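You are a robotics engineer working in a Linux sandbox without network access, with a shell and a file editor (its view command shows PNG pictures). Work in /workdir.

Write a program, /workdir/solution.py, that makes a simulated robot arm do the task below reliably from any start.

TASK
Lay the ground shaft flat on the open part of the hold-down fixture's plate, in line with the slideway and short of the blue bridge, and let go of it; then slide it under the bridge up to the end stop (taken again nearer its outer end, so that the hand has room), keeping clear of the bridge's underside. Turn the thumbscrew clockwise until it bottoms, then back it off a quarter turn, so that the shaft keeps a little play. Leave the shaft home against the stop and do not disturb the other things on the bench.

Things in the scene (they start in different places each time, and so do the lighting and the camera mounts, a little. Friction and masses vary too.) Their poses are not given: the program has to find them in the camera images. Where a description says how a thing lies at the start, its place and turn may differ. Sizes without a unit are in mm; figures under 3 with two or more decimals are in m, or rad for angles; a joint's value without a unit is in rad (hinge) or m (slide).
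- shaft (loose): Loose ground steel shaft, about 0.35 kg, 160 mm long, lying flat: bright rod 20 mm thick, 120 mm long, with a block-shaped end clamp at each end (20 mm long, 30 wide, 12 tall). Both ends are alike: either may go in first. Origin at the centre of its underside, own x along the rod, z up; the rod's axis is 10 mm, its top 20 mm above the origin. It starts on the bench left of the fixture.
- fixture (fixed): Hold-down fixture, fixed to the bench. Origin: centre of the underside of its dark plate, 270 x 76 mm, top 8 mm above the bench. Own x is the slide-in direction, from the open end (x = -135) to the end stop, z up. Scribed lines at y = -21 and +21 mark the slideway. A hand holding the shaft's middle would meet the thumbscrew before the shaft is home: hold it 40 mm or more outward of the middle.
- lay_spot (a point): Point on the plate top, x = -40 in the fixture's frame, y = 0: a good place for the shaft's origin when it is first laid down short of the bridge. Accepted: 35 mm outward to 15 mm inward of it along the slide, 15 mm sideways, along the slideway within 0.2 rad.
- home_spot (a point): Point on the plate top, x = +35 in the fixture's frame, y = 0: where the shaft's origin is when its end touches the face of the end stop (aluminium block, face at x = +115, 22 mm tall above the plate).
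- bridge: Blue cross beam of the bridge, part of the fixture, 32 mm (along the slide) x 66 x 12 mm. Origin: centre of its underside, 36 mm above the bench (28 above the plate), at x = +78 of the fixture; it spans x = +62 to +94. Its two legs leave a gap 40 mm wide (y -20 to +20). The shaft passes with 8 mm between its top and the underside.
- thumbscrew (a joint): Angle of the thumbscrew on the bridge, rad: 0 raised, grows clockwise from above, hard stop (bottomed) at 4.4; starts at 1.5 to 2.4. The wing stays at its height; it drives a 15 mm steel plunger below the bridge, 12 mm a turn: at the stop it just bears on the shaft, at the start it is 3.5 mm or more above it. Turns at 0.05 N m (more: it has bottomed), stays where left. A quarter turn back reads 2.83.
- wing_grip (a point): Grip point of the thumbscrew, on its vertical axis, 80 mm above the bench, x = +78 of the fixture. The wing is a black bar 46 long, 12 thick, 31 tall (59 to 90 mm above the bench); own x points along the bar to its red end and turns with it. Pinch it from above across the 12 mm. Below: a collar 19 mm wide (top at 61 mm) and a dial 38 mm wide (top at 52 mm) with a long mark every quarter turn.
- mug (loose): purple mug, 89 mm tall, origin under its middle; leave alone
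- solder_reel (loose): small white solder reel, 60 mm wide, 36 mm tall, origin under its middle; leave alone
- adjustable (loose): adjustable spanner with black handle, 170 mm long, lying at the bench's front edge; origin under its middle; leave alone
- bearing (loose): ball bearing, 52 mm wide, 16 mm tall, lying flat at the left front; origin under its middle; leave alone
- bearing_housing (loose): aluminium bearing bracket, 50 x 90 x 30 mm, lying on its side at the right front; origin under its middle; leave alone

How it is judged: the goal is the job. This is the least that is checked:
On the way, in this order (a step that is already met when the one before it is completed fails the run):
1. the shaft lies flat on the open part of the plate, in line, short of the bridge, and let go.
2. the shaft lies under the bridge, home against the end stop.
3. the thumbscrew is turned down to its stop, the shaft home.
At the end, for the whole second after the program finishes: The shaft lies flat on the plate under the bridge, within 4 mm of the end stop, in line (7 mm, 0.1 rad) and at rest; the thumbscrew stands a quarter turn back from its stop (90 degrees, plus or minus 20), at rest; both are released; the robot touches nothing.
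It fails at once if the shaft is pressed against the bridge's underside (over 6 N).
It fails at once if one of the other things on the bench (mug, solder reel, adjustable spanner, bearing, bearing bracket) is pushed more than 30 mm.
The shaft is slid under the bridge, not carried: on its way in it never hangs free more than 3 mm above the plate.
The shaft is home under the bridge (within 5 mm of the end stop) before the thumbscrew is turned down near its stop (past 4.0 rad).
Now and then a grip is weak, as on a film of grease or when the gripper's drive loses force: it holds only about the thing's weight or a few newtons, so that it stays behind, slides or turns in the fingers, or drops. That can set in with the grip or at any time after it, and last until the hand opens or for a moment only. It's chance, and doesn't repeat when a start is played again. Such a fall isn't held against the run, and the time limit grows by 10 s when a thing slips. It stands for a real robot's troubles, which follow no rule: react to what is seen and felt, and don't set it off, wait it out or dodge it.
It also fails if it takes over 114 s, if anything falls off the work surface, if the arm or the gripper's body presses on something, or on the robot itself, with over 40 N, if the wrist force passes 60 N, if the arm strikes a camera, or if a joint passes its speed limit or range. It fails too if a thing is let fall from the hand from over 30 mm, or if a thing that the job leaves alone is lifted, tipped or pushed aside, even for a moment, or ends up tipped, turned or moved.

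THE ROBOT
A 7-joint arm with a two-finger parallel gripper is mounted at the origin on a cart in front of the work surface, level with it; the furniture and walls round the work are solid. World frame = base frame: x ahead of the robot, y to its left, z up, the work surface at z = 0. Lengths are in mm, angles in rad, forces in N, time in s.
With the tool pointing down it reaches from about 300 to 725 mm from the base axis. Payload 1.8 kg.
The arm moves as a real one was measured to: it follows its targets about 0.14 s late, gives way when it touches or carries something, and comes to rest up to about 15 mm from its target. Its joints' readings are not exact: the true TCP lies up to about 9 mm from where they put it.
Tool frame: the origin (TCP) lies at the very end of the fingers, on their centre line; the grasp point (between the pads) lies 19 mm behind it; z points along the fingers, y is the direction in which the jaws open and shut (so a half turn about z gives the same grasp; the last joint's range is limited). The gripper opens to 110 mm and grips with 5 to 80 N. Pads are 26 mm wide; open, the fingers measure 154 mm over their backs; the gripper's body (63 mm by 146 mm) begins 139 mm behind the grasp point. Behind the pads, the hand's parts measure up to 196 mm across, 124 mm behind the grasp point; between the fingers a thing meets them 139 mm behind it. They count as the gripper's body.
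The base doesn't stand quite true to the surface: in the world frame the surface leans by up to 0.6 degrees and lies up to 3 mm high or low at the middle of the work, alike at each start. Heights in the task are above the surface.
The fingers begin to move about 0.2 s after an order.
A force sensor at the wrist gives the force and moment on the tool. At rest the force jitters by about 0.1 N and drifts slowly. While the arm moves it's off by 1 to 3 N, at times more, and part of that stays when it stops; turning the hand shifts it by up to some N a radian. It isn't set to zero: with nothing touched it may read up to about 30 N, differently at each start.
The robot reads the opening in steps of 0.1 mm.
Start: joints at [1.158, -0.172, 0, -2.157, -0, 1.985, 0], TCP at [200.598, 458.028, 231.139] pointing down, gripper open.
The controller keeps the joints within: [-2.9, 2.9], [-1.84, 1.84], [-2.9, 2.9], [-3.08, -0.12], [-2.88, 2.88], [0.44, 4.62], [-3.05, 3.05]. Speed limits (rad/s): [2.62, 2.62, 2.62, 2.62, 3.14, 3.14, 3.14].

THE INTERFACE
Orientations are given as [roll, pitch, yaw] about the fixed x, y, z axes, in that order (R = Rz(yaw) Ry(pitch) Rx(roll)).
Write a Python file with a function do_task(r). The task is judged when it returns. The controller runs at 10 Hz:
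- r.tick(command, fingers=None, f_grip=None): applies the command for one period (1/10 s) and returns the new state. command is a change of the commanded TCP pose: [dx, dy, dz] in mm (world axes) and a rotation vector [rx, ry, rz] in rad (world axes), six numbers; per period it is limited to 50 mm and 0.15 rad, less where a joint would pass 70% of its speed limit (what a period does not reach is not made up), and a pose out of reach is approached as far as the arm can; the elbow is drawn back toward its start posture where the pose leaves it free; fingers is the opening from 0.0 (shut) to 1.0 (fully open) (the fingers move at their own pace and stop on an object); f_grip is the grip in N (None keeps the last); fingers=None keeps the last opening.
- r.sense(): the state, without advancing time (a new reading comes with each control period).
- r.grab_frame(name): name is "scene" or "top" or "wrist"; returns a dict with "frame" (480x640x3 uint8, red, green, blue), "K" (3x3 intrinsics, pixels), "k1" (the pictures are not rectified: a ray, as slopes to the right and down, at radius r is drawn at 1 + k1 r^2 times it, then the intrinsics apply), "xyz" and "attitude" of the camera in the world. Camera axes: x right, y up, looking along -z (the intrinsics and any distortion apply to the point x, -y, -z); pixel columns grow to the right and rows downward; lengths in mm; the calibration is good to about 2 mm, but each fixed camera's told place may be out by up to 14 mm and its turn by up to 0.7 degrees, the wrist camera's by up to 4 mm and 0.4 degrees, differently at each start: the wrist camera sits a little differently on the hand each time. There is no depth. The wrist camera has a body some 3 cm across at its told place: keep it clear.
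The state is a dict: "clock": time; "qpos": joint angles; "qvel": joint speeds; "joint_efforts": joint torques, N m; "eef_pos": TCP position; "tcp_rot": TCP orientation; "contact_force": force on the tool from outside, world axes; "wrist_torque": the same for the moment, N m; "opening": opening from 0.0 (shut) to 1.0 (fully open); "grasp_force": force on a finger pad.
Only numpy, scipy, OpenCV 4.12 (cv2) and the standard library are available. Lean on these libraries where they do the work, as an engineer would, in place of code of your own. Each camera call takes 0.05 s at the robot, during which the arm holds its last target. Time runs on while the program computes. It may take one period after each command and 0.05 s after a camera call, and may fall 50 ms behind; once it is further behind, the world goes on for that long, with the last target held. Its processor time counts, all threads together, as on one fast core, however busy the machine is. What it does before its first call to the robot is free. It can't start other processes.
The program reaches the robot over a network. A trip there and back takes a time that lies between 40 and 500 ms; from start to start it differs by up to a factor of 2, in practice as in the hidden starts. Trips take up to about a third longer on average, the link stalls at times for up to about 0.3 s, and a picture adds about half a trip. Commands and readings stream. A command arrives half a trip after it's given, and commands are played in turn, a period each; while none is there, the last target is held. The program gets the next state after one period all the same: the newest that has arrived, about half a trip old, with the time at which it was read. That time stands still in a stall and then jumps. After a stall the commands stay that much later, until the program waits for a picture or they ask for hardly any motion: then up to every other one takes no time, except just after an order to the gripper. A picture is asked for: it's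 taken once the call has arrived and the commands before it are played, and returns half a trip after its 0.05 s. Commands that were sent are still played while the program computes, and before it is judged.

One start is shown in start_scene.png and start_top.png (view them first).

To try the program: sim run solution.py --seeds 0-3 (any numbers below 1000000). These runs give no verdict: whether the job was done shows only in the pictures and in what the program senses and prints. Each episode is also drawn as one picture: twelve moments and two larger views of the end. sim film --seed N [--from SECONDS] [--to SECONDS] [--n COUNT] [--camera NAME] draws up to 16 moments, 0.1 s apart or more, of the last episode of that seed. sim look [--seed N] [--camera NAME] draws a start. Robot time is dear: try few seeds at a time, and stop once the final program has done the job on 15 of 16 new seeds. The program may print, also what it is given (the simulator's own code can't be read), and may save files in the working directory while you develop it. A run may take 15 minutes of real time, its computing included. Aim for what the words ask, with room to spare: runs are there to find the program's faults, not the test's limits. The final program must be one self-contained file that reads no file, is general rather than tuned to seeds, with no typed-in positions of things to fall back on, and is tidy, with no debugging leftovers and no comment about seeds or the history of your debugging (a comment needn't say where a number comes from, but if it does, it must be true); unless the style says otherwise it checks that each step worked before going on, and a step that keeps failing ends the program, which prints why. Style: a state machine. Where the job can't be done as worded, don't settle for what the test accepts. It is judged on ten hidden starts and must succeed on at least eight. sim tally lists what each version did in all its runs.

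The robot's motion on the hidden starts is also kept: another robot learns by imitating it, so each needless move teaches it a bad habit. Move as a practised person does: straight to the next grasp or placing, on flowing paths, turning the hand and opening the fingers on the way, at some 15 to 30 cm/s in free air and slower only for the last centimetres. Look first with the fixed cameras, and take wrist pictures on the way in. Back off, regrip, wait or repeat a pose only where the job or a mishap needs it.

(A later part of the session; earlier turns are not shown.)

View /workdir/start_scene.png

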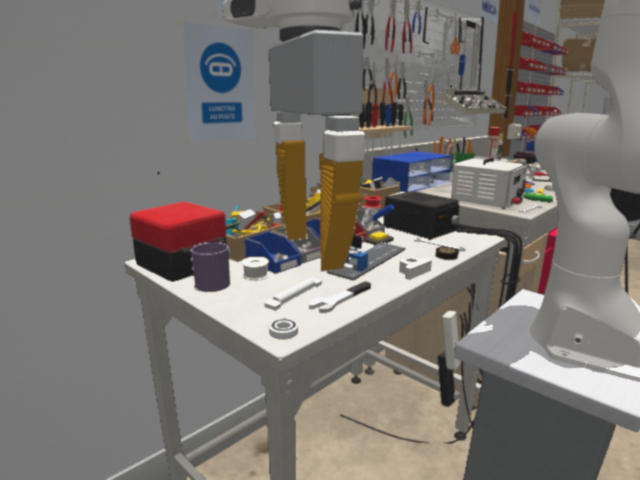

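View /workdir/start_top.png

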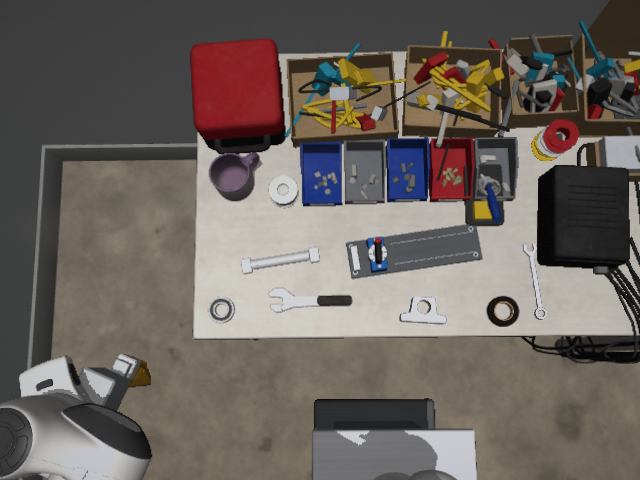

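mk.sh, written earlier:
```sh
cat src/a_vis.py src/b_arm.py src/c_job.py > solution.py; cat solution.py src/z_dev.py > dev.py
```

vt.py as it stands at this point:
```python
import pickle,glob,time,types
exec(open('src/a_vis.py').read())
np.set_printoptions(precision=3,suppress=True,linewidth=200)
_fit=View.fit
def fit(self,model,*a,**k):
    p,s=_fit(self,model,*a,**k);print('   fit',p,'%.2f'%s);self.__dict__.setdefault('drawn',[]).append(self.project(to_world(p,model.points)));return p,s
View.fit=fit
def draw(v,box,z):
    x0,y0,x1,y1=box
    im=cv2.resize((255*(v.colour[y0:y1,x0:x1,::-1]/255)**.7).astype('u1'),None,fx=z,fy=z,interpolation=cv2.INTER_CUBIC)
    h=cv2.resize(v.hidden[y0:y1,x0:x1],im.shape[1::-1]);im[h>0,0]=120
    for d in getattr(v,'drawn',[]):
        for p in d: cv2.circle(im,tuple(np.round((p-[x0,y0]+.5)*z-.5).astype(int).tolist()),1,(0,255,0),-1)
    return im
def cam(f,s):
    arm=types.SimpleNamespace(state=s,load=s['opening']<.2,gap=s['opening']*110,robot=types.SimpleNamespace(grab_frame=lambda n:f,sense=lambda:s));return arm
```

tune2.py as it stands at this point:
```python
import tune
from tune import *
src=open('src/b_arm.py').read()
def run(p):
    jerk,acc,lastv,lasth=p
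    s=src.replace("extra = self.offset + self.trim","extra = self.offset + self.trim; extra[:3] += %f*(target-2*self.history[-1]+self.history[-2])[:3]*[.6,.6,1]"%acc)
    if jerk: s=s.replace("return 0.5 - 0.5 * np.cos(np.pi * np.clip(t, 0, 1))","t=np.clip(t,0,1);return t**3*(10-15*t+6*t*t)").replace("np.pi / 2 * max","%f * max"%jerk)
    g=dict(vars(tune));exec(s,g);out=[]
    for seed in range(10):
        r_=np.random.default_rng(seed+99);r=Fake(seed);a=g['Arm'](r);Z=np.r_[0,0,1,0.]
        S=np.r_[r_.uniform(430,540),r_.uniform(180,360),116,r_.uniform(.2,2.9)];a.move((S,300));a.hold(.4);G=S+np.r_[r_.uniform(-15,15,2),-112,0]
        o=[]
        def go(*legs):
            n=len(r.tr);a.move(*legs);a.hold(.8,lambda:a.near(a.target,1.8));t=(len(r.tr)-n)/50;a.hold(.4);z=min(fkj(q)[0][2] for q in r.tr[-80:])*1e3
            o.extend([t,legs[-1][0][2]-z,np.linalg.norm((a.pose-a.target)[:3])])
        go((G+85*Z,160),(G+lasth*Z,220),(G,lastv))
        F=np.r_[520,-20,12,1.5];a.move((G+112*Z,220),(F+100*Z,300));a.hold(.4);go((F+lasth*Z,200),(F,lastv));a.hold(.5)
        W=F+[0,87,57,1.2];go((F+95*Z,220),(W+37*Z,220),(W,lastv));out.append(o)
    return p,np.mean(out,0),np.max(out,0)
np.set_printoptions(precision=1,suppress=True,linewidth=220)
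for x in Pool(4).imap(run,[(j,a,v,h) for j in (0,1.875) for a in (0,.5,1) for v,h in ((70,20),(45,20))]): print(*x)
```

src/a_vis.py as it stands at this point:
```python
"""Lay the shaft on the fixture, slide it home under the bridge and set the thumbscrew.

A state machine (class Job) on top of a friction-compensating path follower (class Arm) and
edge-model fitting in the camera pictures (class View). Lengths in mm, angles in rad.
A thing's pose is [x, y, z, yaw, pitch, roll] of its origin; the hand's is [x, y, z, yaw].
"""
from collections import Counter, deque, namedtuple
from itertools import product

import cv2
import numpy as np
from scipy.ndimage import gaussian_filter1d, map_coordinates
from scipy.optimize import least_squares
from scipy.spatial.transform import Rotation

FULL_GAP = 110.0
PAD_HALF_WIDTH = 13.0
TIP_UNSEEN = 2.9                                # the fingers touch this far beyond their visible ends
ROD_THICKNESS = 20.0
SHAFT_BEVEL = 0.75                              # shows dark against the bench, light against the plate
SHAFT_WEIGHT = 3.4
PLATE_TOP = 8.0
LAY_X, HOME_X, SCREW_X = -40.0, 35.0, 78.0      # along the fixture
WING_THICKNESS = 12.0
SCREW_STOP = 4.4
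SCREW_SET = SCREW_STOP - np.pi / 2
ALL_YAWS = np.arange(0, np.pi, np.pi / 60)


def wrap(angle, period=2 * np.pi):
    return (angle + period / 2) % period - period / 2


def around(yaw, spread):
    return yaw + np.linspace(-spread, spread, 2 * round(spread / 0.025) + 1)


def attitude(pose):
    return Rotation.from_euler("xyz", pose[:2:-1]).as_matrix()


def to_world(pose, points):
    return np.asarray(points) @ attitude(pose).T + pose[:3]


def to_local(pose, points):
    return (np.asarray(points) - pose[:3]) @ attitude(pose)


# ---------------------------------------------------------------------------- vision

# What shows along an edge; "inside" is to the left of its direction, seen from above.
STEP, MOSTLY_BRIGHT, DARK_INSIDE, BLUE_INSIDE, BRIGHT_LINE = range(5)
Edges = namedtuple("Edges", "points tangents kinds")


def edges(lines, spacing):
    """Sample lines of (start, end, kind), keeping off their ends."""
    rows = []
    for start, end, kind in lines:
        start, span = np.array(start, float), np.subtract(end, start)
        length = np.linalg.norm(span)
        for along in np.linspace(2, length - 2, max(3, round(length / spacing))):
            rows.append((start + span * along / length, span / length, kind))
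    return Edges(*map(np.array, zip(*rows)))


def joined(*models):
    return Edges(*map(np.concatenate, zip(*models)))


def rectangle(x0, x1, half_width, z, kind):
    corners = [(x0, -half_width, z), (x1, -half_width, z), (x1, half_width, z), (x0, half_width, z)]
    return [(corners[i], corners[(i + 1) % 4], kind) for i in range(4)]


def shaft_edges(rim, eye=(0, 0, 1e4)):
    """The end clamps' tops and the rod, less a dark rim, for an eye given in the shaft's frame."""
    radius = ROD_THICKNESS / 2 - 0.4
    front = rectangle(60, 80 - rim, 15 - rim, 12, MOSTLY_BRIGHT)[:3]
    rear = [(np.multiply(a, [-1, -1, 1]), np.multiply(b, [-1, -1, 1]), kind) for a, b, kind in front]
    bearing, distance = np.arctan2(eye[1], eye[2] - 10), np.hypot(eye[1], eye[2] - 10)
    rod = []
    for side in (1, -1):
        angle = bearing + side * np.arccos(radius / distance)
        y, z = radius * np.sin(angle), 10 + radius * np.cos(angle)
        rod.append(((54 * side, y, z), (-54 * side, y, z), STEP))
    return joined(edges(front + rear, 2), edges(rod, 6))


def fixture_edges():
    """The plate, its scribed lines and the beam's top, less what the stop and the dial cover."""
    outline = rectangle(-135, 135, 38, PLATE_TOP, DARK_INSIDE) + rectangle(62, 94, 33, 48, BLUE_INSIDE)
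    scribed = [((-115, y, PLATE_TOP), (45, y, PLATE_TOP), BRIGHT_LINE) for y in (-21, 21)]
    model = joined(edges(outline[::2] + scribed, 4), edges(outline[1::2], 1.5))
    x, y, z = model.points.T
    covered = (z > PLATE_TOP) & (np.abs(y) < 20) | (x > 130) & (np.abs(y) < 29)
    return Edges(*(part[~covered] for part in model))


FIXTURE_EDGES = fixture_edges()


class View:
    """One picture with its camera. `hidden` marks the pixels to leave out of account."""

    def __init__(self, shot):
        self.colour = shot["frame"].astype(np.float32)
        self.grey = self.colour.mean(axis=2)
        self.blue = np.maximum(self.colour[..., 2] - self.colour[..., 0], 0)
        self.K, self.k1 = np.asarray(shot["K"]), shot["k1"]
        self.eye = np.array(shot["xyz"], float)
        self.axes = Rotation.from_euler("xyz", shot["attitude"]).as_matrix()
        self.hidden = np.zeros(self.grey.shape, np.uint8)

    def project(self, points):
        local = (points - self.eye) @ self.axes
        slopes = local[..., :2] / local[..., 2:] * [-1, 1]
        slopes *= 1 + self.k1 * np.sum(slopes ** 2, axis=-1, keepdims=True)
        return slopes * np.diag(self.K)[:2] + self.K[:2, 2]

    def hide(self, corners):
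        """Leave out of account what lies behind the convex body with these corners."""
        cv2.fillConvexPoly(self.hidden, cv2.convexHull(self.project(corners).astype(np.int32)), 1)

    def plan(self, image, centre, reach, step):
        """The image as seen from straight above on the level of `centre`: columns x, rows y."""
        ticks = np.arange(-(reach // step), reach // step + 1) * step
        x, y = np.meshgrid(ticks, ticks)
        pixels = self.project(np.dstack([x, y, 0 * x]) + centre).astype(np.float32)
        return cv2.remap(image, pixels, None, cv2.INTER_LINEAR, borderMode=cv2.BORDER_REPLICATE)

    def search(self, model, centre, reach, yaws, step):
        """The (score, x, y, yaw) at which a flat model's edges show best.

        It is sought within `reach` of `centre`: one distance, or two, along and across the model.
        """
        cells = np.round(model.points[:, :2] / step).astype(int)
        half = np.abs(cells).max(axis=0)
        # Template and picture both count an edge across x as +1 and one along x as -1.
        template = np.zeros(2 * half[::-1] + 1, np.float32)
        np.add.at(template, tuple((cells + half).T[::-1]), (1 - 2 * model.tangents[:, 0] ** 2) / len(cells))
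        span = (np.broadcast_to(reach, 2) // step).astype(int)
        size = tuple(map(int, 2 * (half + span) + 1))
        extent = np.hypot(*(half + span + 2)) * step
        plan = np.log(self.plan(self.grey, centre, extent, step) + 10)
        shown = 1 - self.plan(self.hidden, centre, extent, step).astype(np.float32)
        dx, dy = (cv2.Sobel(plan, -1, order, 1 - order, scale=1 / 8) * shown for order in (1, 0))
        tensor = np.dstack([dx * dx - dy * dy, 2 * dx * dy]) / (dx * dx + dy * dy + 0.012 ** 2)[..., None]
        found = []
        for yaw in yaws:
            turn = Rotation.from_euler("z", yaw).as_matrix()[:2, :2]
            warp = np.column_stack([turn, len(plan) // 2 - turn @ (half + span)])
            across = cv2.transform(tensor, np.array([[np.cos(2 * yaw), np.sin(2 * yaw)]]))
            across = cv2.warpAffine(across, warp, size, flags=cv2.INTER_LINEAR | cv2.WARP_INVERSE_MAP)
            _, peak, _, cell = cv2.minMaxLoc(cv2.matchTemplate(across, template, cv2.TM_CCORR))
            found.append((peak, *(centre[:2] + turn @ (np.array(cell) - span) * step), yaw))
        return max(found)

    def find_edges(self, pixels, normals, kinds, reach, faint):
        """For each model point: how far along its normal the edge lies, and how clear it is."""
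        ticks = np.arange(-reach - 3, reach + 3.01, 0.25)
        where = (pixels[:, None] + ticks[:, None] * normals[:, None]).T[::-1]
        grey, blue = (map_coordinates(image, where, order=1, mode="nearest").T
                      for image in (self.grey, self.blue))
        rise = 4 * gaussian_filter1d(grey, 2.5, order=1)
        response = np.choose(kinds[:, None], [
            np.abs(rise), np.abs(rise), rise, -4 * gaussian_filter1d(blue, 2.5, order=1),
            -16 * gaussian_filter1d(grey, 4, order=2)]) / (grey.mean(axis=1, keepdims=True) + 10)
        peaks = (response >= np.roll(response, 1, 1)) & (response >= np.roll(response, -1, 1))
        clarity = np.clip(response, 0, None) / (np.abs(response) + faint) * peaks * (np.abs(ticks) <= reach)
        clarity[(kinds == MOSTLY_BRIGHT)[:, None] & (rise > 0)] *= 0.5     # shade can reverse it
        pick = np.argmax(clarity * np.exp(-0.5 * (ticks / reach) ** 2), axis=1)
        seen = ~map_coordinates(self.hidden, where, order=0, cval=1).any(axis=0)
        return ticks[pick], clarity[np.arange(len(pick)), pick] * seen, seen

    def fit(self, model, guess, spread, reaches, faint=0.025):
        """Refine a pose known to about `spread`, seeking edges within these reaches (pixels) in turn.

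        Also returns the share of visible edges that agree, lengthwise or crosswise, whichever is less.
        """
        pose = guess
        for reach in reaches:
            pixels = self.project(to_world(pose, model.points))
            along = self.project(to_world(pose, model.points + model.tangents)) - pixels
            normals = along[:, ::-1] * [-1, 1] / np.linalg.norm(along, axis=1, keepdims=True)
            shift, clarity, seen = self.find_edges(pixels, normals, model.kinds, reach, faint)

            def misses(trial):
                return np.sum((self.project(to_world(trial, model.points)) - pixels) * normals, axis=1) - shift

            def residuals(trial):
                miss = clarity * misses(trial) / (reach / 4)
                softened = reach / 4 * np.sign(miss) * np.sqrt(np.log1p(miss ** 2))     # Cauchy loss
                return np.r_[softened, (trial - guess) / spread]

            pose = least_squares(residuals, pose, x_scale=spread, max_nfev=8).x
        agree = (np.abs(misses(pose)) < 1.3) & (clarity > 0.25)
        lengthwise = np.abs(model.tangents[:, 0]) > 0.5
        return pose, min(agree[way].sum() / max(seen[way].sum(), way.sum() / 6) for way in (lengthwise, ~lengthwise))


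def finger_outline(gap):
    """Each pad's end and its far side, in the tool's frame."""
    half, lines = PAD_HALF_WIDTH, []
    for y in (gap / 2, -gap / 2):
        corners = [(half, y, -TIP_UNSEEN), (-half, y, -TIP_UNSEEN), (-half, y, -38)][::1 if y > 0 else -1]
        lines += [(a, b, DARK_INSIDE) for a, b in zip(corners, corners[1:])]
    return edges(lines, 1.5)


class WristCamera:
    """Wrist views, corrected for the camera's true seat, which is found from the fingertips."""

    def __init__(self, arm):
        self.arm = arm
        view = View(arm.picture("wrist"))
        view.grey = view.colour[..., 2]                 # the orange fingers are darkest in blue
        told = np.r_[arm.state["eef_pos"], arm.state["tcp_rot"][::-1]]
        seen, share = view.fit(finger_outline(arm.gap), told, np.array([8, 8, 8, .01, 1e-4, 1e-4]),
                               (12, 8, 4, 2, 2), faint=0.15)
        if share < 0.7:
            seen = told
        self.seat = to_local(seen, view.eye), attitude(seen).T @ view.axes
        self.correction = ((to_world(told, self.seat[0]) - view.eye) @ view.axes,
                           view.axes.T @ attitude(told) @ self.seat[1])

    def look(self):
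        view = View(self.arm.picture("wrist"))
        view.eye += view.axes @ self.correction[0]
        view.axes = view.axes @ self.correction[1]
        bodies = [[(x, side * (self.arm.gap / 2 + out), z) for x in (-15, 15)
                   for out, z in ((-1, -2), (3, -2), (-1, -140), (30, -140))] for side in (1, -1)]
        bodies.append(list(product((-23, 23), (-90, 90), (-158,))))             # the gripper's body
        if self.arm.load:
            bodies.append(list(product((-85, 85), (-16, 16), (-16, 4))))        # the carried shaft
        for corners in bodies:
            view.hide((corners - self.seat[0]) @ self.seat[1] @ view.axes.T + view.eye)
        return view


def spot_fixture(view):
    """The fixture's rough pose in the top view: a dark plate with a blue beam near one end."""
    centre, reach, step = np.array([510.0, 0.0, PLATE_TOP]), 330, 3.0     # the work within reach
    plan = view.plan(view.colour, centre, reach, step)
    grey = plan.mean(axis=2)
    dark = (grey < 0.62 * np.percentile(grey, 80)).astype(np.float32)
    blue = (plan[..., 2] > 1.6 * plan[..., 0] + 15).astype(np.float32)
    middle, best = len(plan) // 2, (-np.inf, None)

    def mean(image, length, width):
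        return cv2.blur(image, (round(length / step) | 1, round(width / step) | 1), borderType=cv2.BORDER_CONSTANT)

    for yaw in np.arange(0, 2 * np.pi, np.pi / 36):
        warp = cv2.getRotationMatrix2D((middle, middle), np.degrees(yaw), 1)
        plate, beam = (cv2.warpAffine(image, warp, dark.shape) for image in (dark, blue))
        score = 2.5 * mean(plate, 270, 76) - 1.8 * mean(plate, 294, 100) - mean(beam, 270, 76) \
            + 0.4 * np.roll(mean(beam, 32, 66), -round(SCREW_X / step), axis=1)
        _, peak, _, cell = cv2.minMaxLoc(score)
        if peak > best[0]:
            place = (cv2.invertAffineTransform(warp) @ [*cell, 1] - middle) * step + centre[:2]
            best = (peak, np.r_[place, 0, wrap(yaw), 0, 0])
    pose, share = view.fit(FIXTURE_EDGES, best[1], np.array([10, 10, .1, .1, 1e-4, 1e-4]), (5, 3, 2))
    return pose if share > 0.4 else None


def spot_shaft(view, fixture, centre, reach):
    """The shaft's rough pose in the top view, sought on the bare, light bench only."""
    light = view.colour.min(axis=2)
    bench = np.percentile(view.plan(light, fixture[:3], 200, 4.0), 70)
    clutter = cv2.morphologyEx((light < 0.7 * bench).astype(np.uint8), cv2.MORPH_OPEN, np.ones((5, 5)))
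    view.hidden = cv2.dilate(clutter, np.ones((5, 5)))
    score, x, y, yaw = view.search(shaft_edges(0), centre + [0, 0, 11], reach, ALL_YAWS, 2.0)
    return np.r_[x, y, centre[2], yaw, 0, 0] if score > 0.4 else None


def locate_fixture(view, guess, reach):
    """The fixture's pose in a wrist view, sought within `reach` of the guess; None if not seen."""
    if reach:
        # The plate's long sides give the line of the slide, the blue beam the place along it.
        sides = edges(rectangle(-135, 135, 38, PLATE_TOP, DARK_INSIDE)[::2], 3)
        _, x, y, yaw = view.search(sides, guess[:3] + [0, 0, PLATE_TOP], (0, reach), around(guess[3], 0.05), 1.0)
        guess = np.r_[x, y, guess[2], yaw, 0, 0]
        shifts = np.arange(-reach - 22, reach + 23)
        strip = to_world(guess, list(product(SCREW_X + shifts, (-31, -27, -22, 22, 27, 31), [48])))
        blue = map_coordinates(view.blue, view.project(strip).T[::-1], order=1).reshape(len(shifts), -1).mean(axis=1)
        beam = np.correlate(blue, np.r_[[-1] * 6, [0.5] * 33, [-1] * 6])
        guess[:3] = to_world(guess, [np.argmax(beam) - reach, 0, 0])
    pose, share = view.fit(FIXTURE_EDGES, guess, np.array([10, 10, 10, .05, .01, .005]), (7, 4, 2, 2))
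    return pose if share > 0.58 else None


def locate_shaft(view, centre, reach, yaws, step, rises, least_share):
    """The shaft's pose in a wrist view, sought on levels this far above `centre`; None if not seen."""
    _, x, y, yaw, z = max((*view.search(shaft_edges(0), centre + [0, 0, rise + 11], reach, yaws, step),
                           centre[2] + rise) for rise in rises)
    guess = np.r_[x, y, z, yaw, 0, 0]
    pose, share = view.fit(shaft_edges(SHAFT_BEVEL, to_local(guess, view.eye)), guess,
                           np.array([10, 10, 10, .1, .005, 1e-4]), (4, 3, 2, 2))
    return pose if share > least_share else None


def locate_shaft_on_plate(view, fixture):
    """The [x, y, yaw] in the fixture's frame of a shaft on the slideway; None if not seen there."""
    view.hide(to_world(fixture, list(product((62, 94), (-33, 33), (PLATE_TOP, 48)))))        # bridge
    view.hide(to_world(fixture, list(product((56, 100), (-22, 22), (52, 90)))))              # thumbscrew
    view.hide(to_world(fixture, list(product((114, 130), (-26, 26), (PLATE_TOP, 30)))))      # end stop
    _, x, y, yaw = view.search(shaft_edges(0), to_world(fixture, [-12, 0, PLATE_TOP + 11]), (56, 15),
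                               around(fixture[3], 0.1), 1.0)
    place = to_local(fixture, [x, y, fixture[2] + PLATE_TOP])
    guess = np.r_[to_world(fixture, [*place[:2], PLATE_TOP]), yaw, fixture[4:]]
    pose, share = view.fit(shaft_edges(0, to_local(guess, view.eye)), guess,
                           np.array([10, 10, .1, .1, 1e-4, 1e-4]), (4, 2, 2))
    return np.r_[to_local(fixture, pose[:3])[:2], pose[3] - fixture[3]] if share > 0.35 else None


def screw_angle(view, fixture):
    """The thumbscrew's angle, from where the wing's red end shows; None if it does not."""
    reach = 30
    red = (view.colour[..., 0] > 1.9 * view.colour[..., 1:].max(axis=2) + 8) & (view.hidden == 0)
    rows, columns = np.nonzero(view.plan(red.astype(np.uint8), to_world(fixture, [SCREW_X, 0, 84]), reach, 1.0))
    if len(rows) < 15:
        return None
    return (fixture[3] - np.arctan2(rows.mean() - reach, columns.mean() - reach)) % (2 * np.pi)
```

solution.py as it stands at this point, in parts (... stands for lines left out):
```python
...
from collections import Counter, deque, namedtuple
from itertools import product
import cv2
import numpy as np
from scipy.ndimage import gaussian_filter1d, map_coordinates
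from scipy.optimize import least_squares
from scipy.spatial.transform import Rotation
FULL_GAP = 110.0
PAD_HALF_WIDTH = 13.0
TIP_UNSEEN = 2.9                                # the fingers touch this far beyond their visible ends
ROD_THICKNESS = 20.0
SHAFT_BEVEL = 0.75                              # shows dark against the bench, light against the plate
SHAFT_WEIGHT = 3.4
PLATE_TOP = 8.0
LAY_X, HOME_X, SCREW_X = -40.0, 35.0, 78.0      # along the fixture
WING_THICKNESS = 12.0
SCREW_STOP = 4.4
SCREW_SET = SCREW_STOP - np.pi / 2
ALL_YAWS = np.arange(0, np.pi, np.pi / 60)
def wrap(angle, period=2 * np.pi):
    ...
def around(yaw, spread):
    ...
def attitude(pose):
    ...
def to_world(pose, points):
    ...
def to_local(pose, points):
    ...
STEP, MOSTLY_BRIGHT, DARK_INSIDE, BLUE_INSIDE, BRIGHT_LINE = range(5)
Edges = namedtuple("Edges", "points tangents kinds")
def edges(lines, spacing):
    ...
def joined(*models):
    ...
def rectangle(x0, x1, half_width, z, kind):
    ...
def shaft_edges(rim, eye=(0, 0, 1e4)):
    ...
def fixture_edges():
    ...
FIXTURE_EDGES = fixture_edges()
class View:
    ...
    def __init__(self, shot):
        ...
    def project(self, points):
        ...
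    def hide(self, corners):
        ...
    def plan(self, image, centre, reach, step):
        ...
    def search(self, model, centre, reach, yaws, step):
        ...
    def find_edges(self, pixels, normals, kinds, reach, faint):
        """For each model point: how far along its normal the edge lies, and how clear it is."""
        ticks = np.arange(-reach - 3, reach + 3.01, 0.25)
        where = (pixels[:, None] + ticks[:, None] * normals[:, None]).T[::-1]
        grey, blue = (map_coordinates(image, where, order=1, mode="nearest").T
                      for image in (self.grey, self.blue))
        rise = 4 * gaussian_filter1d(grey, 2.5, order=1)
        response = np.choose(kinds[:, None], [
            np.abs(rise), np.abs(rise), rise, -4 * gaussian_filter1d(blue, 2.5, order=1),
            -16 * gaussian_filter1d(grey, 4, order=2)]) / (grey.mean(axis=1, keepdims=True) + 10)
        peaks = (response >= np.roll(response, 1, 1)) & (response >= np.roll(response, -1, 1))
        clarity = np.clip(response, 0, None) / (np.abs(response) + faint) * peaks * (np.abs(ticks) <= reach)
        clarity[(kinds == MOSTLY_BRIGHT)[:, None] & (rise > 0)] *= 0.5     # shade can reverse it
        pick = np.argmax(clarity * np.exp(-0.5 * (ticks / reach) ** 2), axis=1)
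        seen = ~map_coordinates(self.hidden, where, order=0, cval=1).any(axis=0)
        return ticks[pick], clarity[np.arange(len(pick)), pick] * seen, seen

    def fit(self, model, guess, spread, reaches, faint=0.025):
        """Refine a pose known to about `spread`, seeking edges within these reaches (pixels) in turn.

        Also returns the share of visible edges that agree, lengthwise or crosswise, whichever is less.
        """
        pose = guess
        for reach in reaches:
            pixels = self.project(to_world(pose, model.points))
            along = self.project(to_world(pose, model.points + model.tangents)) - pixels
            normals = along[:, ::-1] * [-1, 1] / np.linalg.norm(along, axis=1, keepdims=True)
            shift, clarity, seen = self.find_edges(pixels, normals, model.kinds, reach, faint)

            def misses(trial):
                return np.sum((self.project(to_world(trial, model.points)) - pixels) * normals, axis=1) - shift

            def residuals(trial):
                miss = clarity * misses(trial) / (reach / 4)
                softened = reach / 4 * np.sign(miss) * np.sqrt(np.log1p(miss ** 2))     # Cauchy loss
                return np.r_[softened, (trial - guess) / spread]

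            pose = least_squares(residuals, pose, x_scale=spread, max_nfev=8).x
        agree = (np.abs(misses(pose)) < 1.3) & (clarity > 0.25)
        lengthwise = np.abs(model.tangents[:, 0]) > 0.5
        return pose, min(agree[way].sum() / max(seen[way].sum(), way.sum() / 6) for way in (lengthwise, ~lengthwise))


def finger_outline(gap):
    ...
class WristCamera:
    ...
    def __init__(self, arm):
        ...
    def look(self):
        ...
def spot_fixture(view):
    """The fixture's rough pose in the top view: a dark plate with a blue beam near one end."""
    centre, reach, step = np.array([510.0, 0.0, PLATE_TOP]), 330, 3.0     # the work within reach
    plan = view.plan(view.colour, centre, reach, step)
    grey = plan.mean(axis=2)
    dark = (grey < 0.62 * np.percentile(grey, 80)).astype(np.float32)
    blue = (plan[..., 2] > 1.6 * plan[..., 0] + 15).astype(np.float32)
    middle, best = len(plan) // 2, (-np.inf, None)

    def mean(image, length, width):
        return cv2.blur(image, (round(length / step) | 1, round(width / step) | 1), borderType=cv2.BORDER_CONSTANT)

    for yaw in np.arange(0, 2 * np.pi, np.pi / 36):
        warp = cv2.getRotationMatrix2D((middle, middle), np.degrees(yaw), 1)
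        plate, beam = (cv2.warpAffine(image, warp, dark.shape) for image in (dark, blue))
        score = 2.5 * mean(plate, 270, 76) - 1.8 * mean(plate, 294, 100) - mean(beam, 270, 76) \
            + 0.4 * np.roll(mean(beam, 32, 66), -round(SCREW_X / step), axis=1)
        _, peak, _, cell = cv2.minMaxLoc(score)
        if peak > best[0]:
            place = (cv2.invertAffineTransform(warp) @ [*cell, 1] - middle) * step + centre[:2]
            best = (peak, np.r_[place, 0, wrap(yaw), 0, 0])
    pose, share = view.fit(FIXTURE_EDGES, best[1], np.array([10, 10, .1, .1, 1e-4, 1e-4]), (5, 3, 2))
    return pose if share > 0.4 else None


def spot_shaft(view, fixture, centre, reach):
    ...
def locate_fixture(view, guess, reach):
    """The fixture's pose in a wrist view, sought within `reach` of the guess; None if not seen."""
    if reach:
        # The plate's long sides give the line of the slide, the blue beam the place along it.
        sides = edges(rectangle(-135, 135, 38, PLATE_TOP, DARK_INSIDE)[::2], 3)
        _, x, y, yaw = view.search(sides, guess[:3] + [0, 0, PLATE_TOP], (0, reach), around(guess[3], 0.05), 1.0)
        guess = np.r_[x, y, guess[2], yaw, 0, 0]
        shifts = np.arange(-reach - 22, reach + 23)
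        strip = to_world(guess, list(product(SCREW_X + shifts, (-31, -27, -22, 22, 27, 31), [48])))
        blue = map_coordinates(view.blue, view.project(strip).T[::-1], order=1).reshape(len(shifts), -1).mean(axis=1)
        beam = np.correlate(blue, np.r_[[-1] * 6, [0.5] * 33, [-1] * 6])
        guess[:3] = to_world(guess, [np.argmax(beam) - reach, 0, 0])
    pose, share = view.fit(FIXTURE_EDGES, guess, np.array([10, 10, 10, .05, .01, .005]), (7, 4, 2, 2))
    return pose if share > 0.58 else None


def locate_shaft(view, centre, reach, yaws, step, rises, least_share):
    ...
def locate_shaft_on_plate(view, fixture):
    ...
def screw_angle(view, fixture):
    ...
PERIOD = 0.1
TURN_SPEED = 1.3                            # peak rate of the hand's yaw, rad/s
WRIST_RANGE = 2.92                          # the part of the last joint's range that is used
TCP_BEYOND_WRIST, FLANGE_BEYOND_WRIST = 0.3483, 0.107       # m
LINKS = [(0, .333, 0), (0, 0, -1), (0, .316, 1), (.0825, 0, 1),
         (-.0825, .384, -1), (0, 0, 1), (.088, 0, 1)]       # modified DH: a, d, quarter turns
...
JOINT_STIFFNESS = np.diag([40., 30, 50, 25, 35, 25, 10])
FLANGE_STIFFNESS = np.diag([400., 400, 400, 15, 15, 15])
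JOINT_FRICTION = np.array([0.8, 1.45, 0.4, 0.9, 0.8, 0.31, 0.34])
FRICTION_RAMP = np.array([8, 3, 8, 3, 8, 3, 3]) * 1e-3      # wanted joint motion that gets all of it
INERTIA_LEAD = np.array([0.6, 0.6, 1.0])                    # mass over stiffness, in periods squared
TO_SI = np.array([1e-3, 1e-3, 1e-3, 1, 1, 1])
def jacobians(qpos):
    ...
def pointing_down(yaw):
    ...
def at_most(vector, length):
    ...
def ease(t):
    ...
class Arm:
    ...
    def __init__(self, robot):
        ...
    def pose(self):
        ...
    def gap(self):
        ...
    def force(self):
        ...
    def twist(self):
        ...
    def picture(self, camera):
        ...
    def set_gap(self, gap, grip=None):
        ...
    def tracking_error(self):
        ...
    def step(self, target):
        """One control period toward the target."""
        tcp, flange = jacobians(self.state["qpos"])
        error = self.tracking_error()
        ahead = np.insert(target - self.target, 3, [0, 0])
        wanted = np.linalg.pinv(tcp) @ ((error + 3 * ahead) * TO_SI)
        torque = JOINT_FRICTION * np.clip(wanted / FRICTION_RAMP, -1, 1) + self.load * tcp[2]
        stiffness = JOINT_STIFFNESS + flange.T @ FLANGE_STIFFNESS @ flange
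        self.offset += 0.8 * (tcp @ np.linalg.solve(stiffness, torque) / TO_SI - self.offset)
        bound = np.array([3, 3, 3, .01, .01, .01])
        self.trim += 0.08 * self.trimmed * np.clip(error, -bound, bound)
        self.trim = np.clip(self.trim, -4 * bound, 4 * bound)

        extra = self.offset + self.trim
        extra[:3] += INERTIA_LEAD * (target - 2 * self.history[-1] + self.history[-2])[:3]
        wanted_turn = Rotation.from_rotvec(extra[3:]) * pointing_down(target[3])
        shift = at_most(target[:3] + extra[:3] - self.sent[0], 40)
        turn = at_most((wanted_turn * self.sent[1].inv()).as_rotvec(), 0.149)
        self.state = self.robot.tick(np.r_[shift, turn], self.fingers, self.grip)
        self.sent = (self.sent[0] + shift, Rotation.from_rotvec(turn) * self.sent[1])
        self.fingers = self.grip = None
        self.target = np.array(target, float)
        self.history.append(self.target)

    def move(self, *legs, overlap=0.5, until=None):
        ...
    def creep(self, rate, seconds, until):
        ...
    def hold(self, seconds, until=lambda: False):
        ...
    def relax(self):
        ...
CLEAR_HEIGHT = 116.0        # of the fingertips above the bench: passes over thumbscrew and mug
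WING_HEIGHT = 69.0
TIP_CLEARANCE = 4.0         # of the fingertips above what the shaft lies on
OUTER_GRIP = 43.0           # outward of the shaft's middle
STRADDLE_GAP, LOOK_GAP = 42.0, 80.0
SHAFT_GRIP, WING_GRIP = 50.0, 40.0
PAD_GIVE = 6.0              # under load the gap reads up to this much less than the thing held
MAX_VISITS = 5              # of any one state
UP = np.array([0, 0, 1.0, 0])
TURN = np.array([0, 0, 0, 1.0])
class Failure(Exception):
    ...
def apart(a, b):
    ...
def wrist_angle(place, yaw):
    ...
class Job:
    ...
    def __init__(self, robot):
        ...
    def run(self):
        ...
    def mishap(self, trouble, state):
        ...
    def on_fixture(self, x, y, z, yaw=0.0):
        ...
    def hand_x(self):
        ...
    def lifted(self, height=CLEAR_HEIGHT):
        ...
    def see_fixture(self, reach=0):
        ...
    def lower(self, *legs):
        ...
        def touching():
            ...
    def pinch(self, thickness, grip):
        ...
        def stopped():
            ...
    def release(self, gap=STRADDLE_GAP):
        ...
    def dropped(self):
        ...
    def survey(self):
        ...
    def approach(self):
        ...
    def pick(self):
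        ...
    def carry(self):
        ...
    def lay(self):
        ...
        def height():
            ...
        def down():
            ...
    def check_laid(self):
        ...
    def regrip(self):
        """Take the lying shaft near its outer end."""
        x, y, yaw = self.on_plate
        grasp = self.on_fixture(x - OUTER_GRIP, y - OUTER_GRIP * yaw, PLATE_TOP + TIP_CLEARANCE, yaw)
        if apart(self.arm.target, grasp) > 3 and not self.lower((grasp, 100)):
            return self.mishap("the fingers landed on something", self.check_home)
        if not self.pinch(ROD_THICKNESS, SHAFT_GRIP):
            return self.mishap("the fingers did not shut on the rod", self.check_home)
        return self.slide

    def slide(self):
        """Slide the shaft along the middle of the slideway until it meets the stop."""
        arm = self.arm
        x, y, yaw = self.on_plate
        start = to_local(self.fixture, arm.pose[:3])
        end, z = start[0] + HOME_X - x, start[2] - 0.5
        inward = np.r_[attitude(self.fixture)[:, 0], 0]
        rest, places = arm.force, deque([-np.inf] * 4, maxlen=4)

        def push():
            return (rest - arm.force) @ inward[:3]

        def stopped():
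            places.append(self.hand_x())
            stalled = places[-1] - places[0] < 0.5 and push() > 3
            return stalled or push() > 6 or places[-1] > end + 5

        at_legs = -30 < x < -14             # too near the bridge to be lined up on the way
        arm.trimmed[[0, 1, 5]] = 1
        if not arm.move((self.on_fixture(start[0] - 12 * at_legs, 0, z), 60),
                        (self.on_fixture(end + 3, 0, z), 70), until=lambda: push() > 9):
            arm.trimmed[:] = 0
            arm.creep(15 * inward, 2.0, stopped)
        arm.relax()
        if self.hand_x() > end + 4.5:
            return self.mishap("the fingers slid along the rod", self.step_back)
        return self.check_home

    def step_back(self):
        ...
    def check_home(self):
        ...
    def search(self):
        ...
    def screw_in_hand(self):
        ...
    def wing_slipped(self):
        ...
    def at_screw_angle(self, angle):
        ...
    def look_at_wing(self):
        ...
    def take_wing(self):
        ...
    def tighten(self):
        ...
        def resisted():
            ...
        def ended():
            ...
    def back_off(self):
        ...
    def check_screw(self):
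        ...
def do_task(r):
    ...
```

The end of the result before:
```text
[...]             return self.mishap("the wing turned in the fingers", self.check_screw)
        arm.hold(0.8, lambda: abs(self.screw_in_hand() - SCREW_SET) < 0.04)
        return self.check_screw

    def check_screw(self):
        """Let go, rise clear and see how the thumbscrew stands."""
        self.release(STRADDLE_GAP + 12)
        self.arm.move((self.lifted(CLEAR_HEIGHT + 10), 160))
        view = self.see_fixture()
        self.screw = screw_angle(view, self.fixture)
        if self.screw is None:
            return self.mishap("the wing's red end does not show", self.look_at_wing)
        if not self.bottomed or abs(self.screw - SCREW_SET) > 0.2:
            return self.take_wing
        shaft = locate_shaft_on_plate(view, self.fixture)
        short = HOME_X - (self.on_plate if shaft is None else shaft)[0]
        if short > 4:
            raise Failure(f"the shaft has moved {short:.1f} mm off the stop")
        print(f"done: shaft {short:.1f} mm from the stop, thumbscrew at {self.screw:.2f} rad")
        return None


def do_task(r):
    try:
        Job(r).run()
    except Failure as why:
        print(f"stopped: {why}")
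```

```bash
cd /workdir; python3 - <<'E'
def rep(s,a,b):
    assert a in s,a
    return s.replace(a,b)
s=open('src/a_vis.py').read()
s=rep(s,'''        return pose, min(agree[way].sum() / max(seen[way].sum(), way.sum() / 6) for way in (lengthwise, ~lengthwise))''','''        return pose, min(agree[way].sum() / max(seen[way].sum(), way.sum() / 6)
                         for way in (lengthwise, ~lengthwise))''')
s=rep(s,'''order=1).reshape(len(shifts), -1).mean(axis=1)
        beam = np.correlate(blue, ''','''order=1).reshape(len(shifts), -1)
        beam = np.correlate(blue.mean(axis=1), ''')
s=rep(s,"# the work within reach","# search window: the arm's reach")
s=rep(s,'''        """For each model point: how far along its normal the edge lies, and how clear it is."""''','''        """For each model point: how far along its normal the edge lies, how clear it is (a half
        at the contrast `faint`), and whether it is in sight."""''')
open('src/a_vis.py','w').write(s)
s=open('src/b_arm.py').read()
s=rep(s,"TO_SI =","""LOOK_AHEAD = 3                                              # periods of planned motion that count as wanted
OFFSET_GAIN, TRIM_GAIN = 0.8, 0.08                          # per period
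TRIM_ERROR = np.array([3, 3, 3, .01, .01, .01])             # the largest error that is integrated
TO_SI =""")
s=rep(s,"3 * ahead","LOOK_AHEAD * ahead").replace("+= 0.8 *","+= OFFSET_GAIN *").replace("+= 0.08 *","+= TRIM_GAIN *")
s=rep(s,"        bound = np.array([3, 3, 3, .01, .01, .01])\n","").replace("bound","TRIM_ERROR")
open('src/b_arm.py','w').write(s)
s=open('src/c_job.py').read()
s=rep(s,"        x, y, yaw = self.on_plate\n        start","        x = self.on_plate[0]\n        start")
open('src/c_job.py','w').write(s)
E
sh mk.sh; sim run solution.py --seeds 100-107 | tee f1.txt | grep -vE '^ +[0-9.]+ s  |^  printed'
```

```text
seed 100: ran (28.25 s, 0.54 s of it while the program computed)
  peaks (forces smoothed over 0.04 s; joint_speed as a share of its limit): {'wrist_N': 7.06, 'joint_speed': 0.4}
    done: shaft -0.1 mm from the stop, thumbscrew at 2.87 rad
seed 101: ran (25.64 s, 0.5 s of it while the program computed)
  peaks (forces smoothed over 0.04 s; joint_speed as a share of its limit): {'wrist_N': 7.85, 'joint_speed': 0.52}
    done: shaft 0.8 mm from the stop, thumbscrew at 2.87 rad
seed 102: ran (26.33 s, 0.57 s of it while the program computed)
  peaks (forces smoothed over 0.04 s; joint_speed as a share of its limit): {'wrist_N': 8.35, 'joint_speed': 0.41}
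    done: shaft 0.1 mm from the stop, thumbscrew at 2.87 rad
seed 103: ran (27.75 s, 0.77 s of it while the program computed)
  peaks (forces smoothed over 0.04 s; joint_speed as a share of its limit): {'wrist_N': 5.42, 'joint_speed': 0.41}
    done: shaft -0.1 mm from the stop, thumbscrew at 2.88 rad
seed 104: ran (28.7 s, 0.53 s of it while the program computed)
  peaks (forces smoothed over 0.04 s; joint_speed as a share of its limit): {'wrist_N': 7.81, 'joint_speed': 0.44}
    done: shaft 0.4 mm from the stop, thumbscrew at 2.86 rad
seed 105: ran (26.92 s, 0.49 s of it while the program computed)
  peaks (forces smoothed over 0.04 s; joint_speed as a share of its limit): {'wrist_N': 6.51, 'joint_speed': 0.51}
    done: shaft 0.3 mm from the stop, thumbscrew at 2.86 rad
seed 106: ran (32.45 s, 0.42 s of it while the program computed)
  peaks (forces smoothed over 0.04 s; joint_speed as a share of its limit): {'wrist_N': 6.78, 'joint_speed': 0.46}
             the wing's red end does not show
    done: shaft -0.0 mm from the stop, thumbscrew at 2.88 rad
seed 107: ran (31.02 s, 0.65 s of it while the program computed)
  peaks (forces smoothed over 0.04 s; joint_speed as a share of its limit): {'wrist_N': 8.54, 'joint_speed': 0.44}
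    done: shaft 0.2 mm from the stop, thumbscrew at 2.90 rad
seed 100 drawn, picture: /workdir/pics/film_26_100.png
seed 101 drawn, picture: /workdir/pics/film_26_101.png
seed 102 drawn, picture: /workdir/pics/film_26_102.png
seed 103 drawn, picture: /workdir/pics/film_26_103.png
seed 104 drawn, picture: /workdir/pics/film_26_104.png
seed 105 drawn, picture: /workdir/pics/film_26_105.png
seed 106 drawn, picture: /workdir/pics/film_26_106.png
seed 107 drawn, picture: /workdir/pics/film_26_107.png
8 run
```

```bash
cd /workdir; grep -A18 "^seed 106: " f1.txt;  grep -A16 "^seed 107: " f1.txt; sim film --seed 106 --from 14 --to 22 --n 8 --camera wrist
```

View /workdir/pics/film_26_106.png

```text
seed 106: ran (32.45 s, 0.42 s of it while the program computed)
  peaks (forces smoothed over 0.04 s; joint_speed as a share of its limit): {'wrist_N': 6.78, 'joint_speed': 0.46}
  printed:
      0.3 s  survey
      0.7 s  approach
      3.3 s  pick
      6.0 s  carry
      9.3 s  lay
     11.5 s  check_laid
     12.5 s  regrip
     13.9 s  slide
     16.8 s  check_home
     17.8 s  take_wing
     21.7 s  tighten
     25.6 s  back_off
     27.9 s  check_screw
             the wing's red end does not show
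     29.7 s  look_at_wing
     30.3 s  check_screw
seed 107: ran (31.02 s, 0.65 s of it while the program computed)
  peaks (forces smoothed over 0.04 s; joint_speed as a share of its limit): {'wrist_N': 8.54, 'joint_speed': 0.44}
  printed:
      0.3 s  survey
      0.8 s  approach
      3.7 s  pick
      6.2 s  carry
      9.0 s  lay
     11.3 s  check_laid
     12.4 s  regrip
     13.7 s  slide
     16.5 s  check_home
     17.5 s  take_wing
     21.7 s  tighten
     25.7 s  back_off
     27.9 s  check_screw
    done: shaft 0.2 mm from the stop, thumbscrew at 2.90 rad
picture: /workdir/pics/part_0_106.png
```

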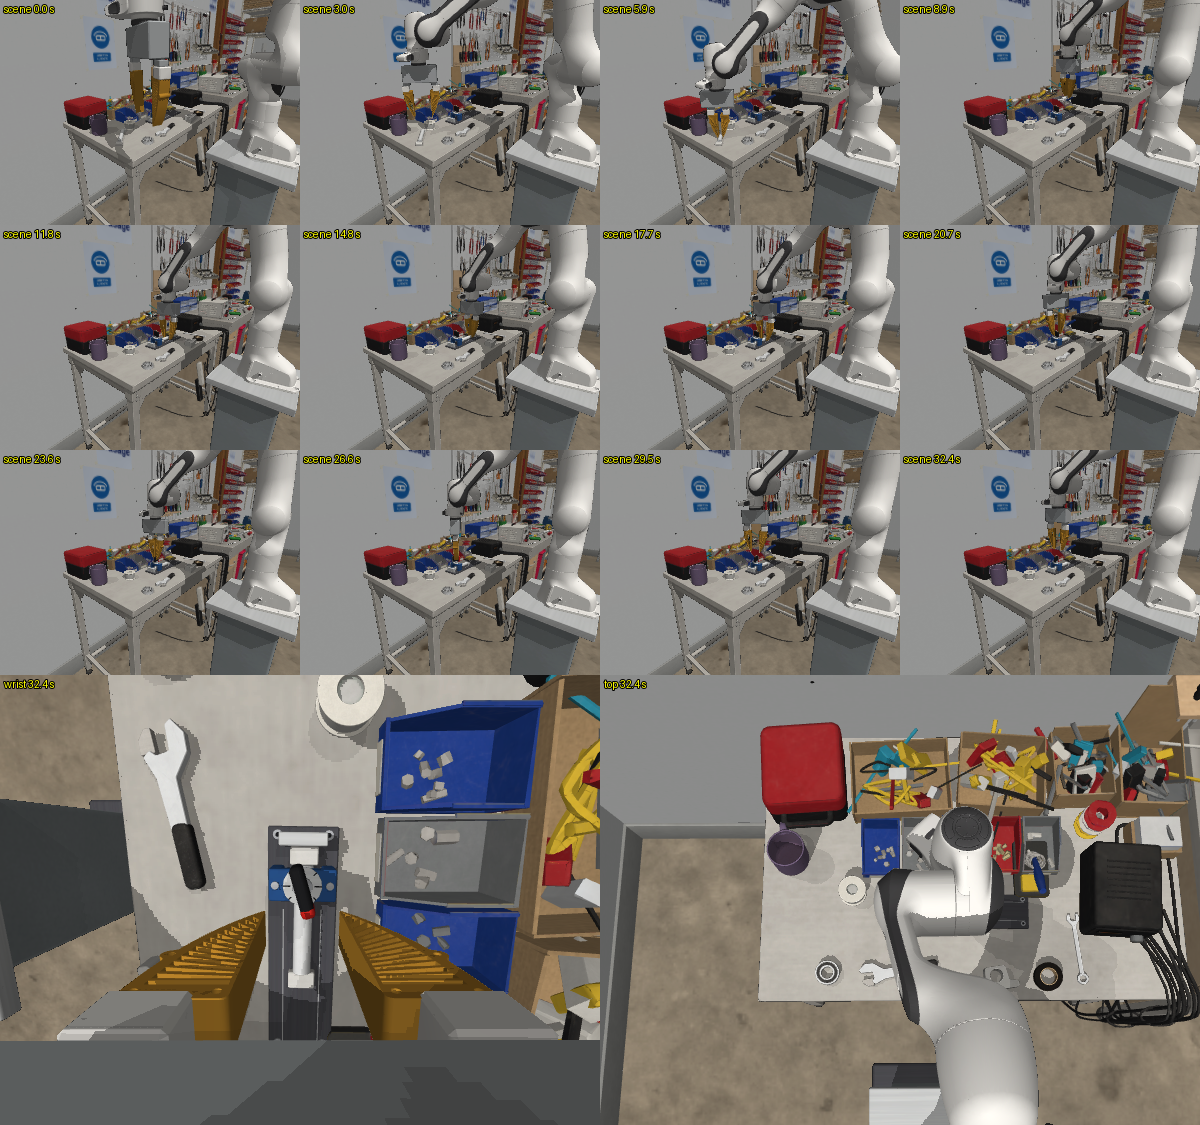

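```bash
cd /workdir; sim film --seed 106 --from 29.5 --to 29.7 --n 2 --camera wrist; python3 -c "
import cv2,glob,os,numpy as np
n=max(glob.glob('pics/part_*106.png'),key=os.path.getmtime);a=cv2.imread(n);print(a.shape)
r=(a[...,2].astype(float)-8)/(a[...,:2].max(2)+.01)
h,w=a.shape[:2];b=a[:,:w//2] if w>h*2 else a
cv2.imwrite('m.png',cv2.resize(a,None,fx=1600/w,fy=1600/w,interpolation=cv2.INTER_CUBIC))"
```

View /workdir/m.png

```text
picture: /workdir/pics/part_1_106.png
(450, 1200, 3)
```

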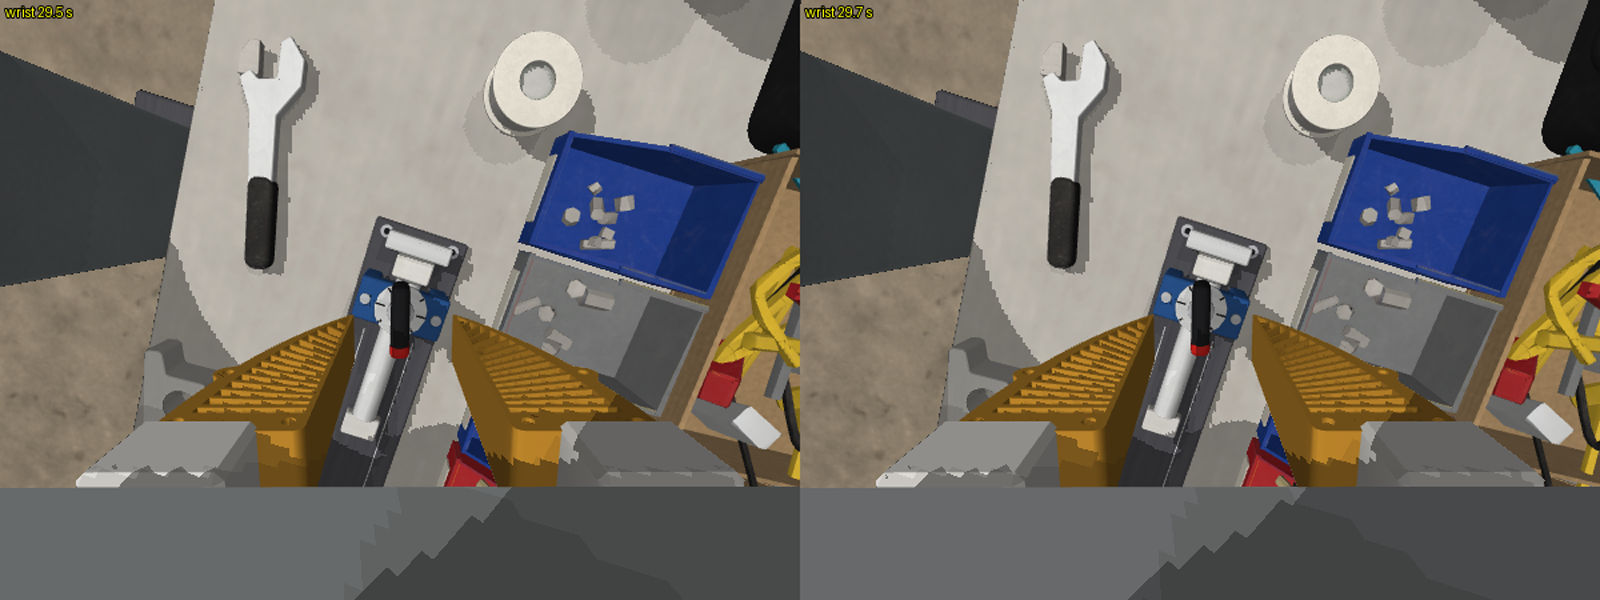

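```bash
cd /workdir; python3 - <<'E'
s=open('src/a_vis.py').read()
a=s.index("    red = (view.colour");b=s.index("    if len(rows) < 15")
s=s[:a]+'''    red, green, blue = cv2.split(view.plan(view.colour, to_world(fixture, [SCREW_X, 0, 84]), reach, 1.0))
    redness = red - green - np.abs(green - blue)        # not above zero for grey, blue or the orange fingers
    rows, columns = np.nonzero(redness > max(10, 0.4 * redness.max()))
'''+s[b:]
open('src/a_vis.py','w').write(s)
E
cat > t8.py <<'E'
import vt
from vt import *
import sys
View.fit=vt._fit
for n in sys.argv[1:]:
    L=pickle.load(open(n,'rb'));P=L['pics']
    if len(P)!=7: continue
    def C(k):
        a=cam(*P[k][2:]);a.picture=lambda n:P[k][2];return a
    W=WristCamera(C(0));o=n
    for k in (5,6):
        W.arm=C(k);v=W.look();F=[f for f in L['fits'] if f[0]==k][0][2]
        c=v.colour[290:330,130:230];fr=(c[...,0]-c[...,1]-np.abs(c[...,1]-c[...,2]))
        o+=' | %.2f'%screw_angle(v,F);v.colour=v.colour*.3+50;o+=' hazed %.2f finger %d'%(screw_angle(v,F) or -1,np.percentile(fr,99))
    print(o)
E
python3 t8.py d/r_*.pkl; sh mk.sh
```

```text
d/r_2171395.pkl | 1.72 hazed 1.72 finger -3 | 2.85 hazed 2.85 finger -6
d/r_2171399.pkl | 1.99 hazed 1.99 finger 0 | 2.85 hazed 2.85 finger -5
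d/r_2177105.pkl | 1.77 hazed 1.77 finger -2 | 2.87 hazed 2.87 finger -4
d/r_2177137.pkl | 1.54 hazed 1.54 finger -3 | 2.87 hazed 2.87 finger -3
d/r_2179194.pkl | 2.15 hazed 2.15 finger 0 | 2.90 hazed 2.90 finger -2
d/r_2179204.pkl | 2.40 hazed 2.40 finger -2 | 2.89 hazed 2.89 finger -4
d/r_2179274.pkl | 2.14 hazed 2.14 finger -8 | 2.88 hazed 2.88 finger -7
d/r_2179291.pkl | 1.54 hazed 1.54 finger -4 | 2.86 hazed 2.86 finger -2
d/r_2179669.pkl | 2.35 hazed 2.35 finger 0 | 2.83 hazed 2.83 finger -6
```

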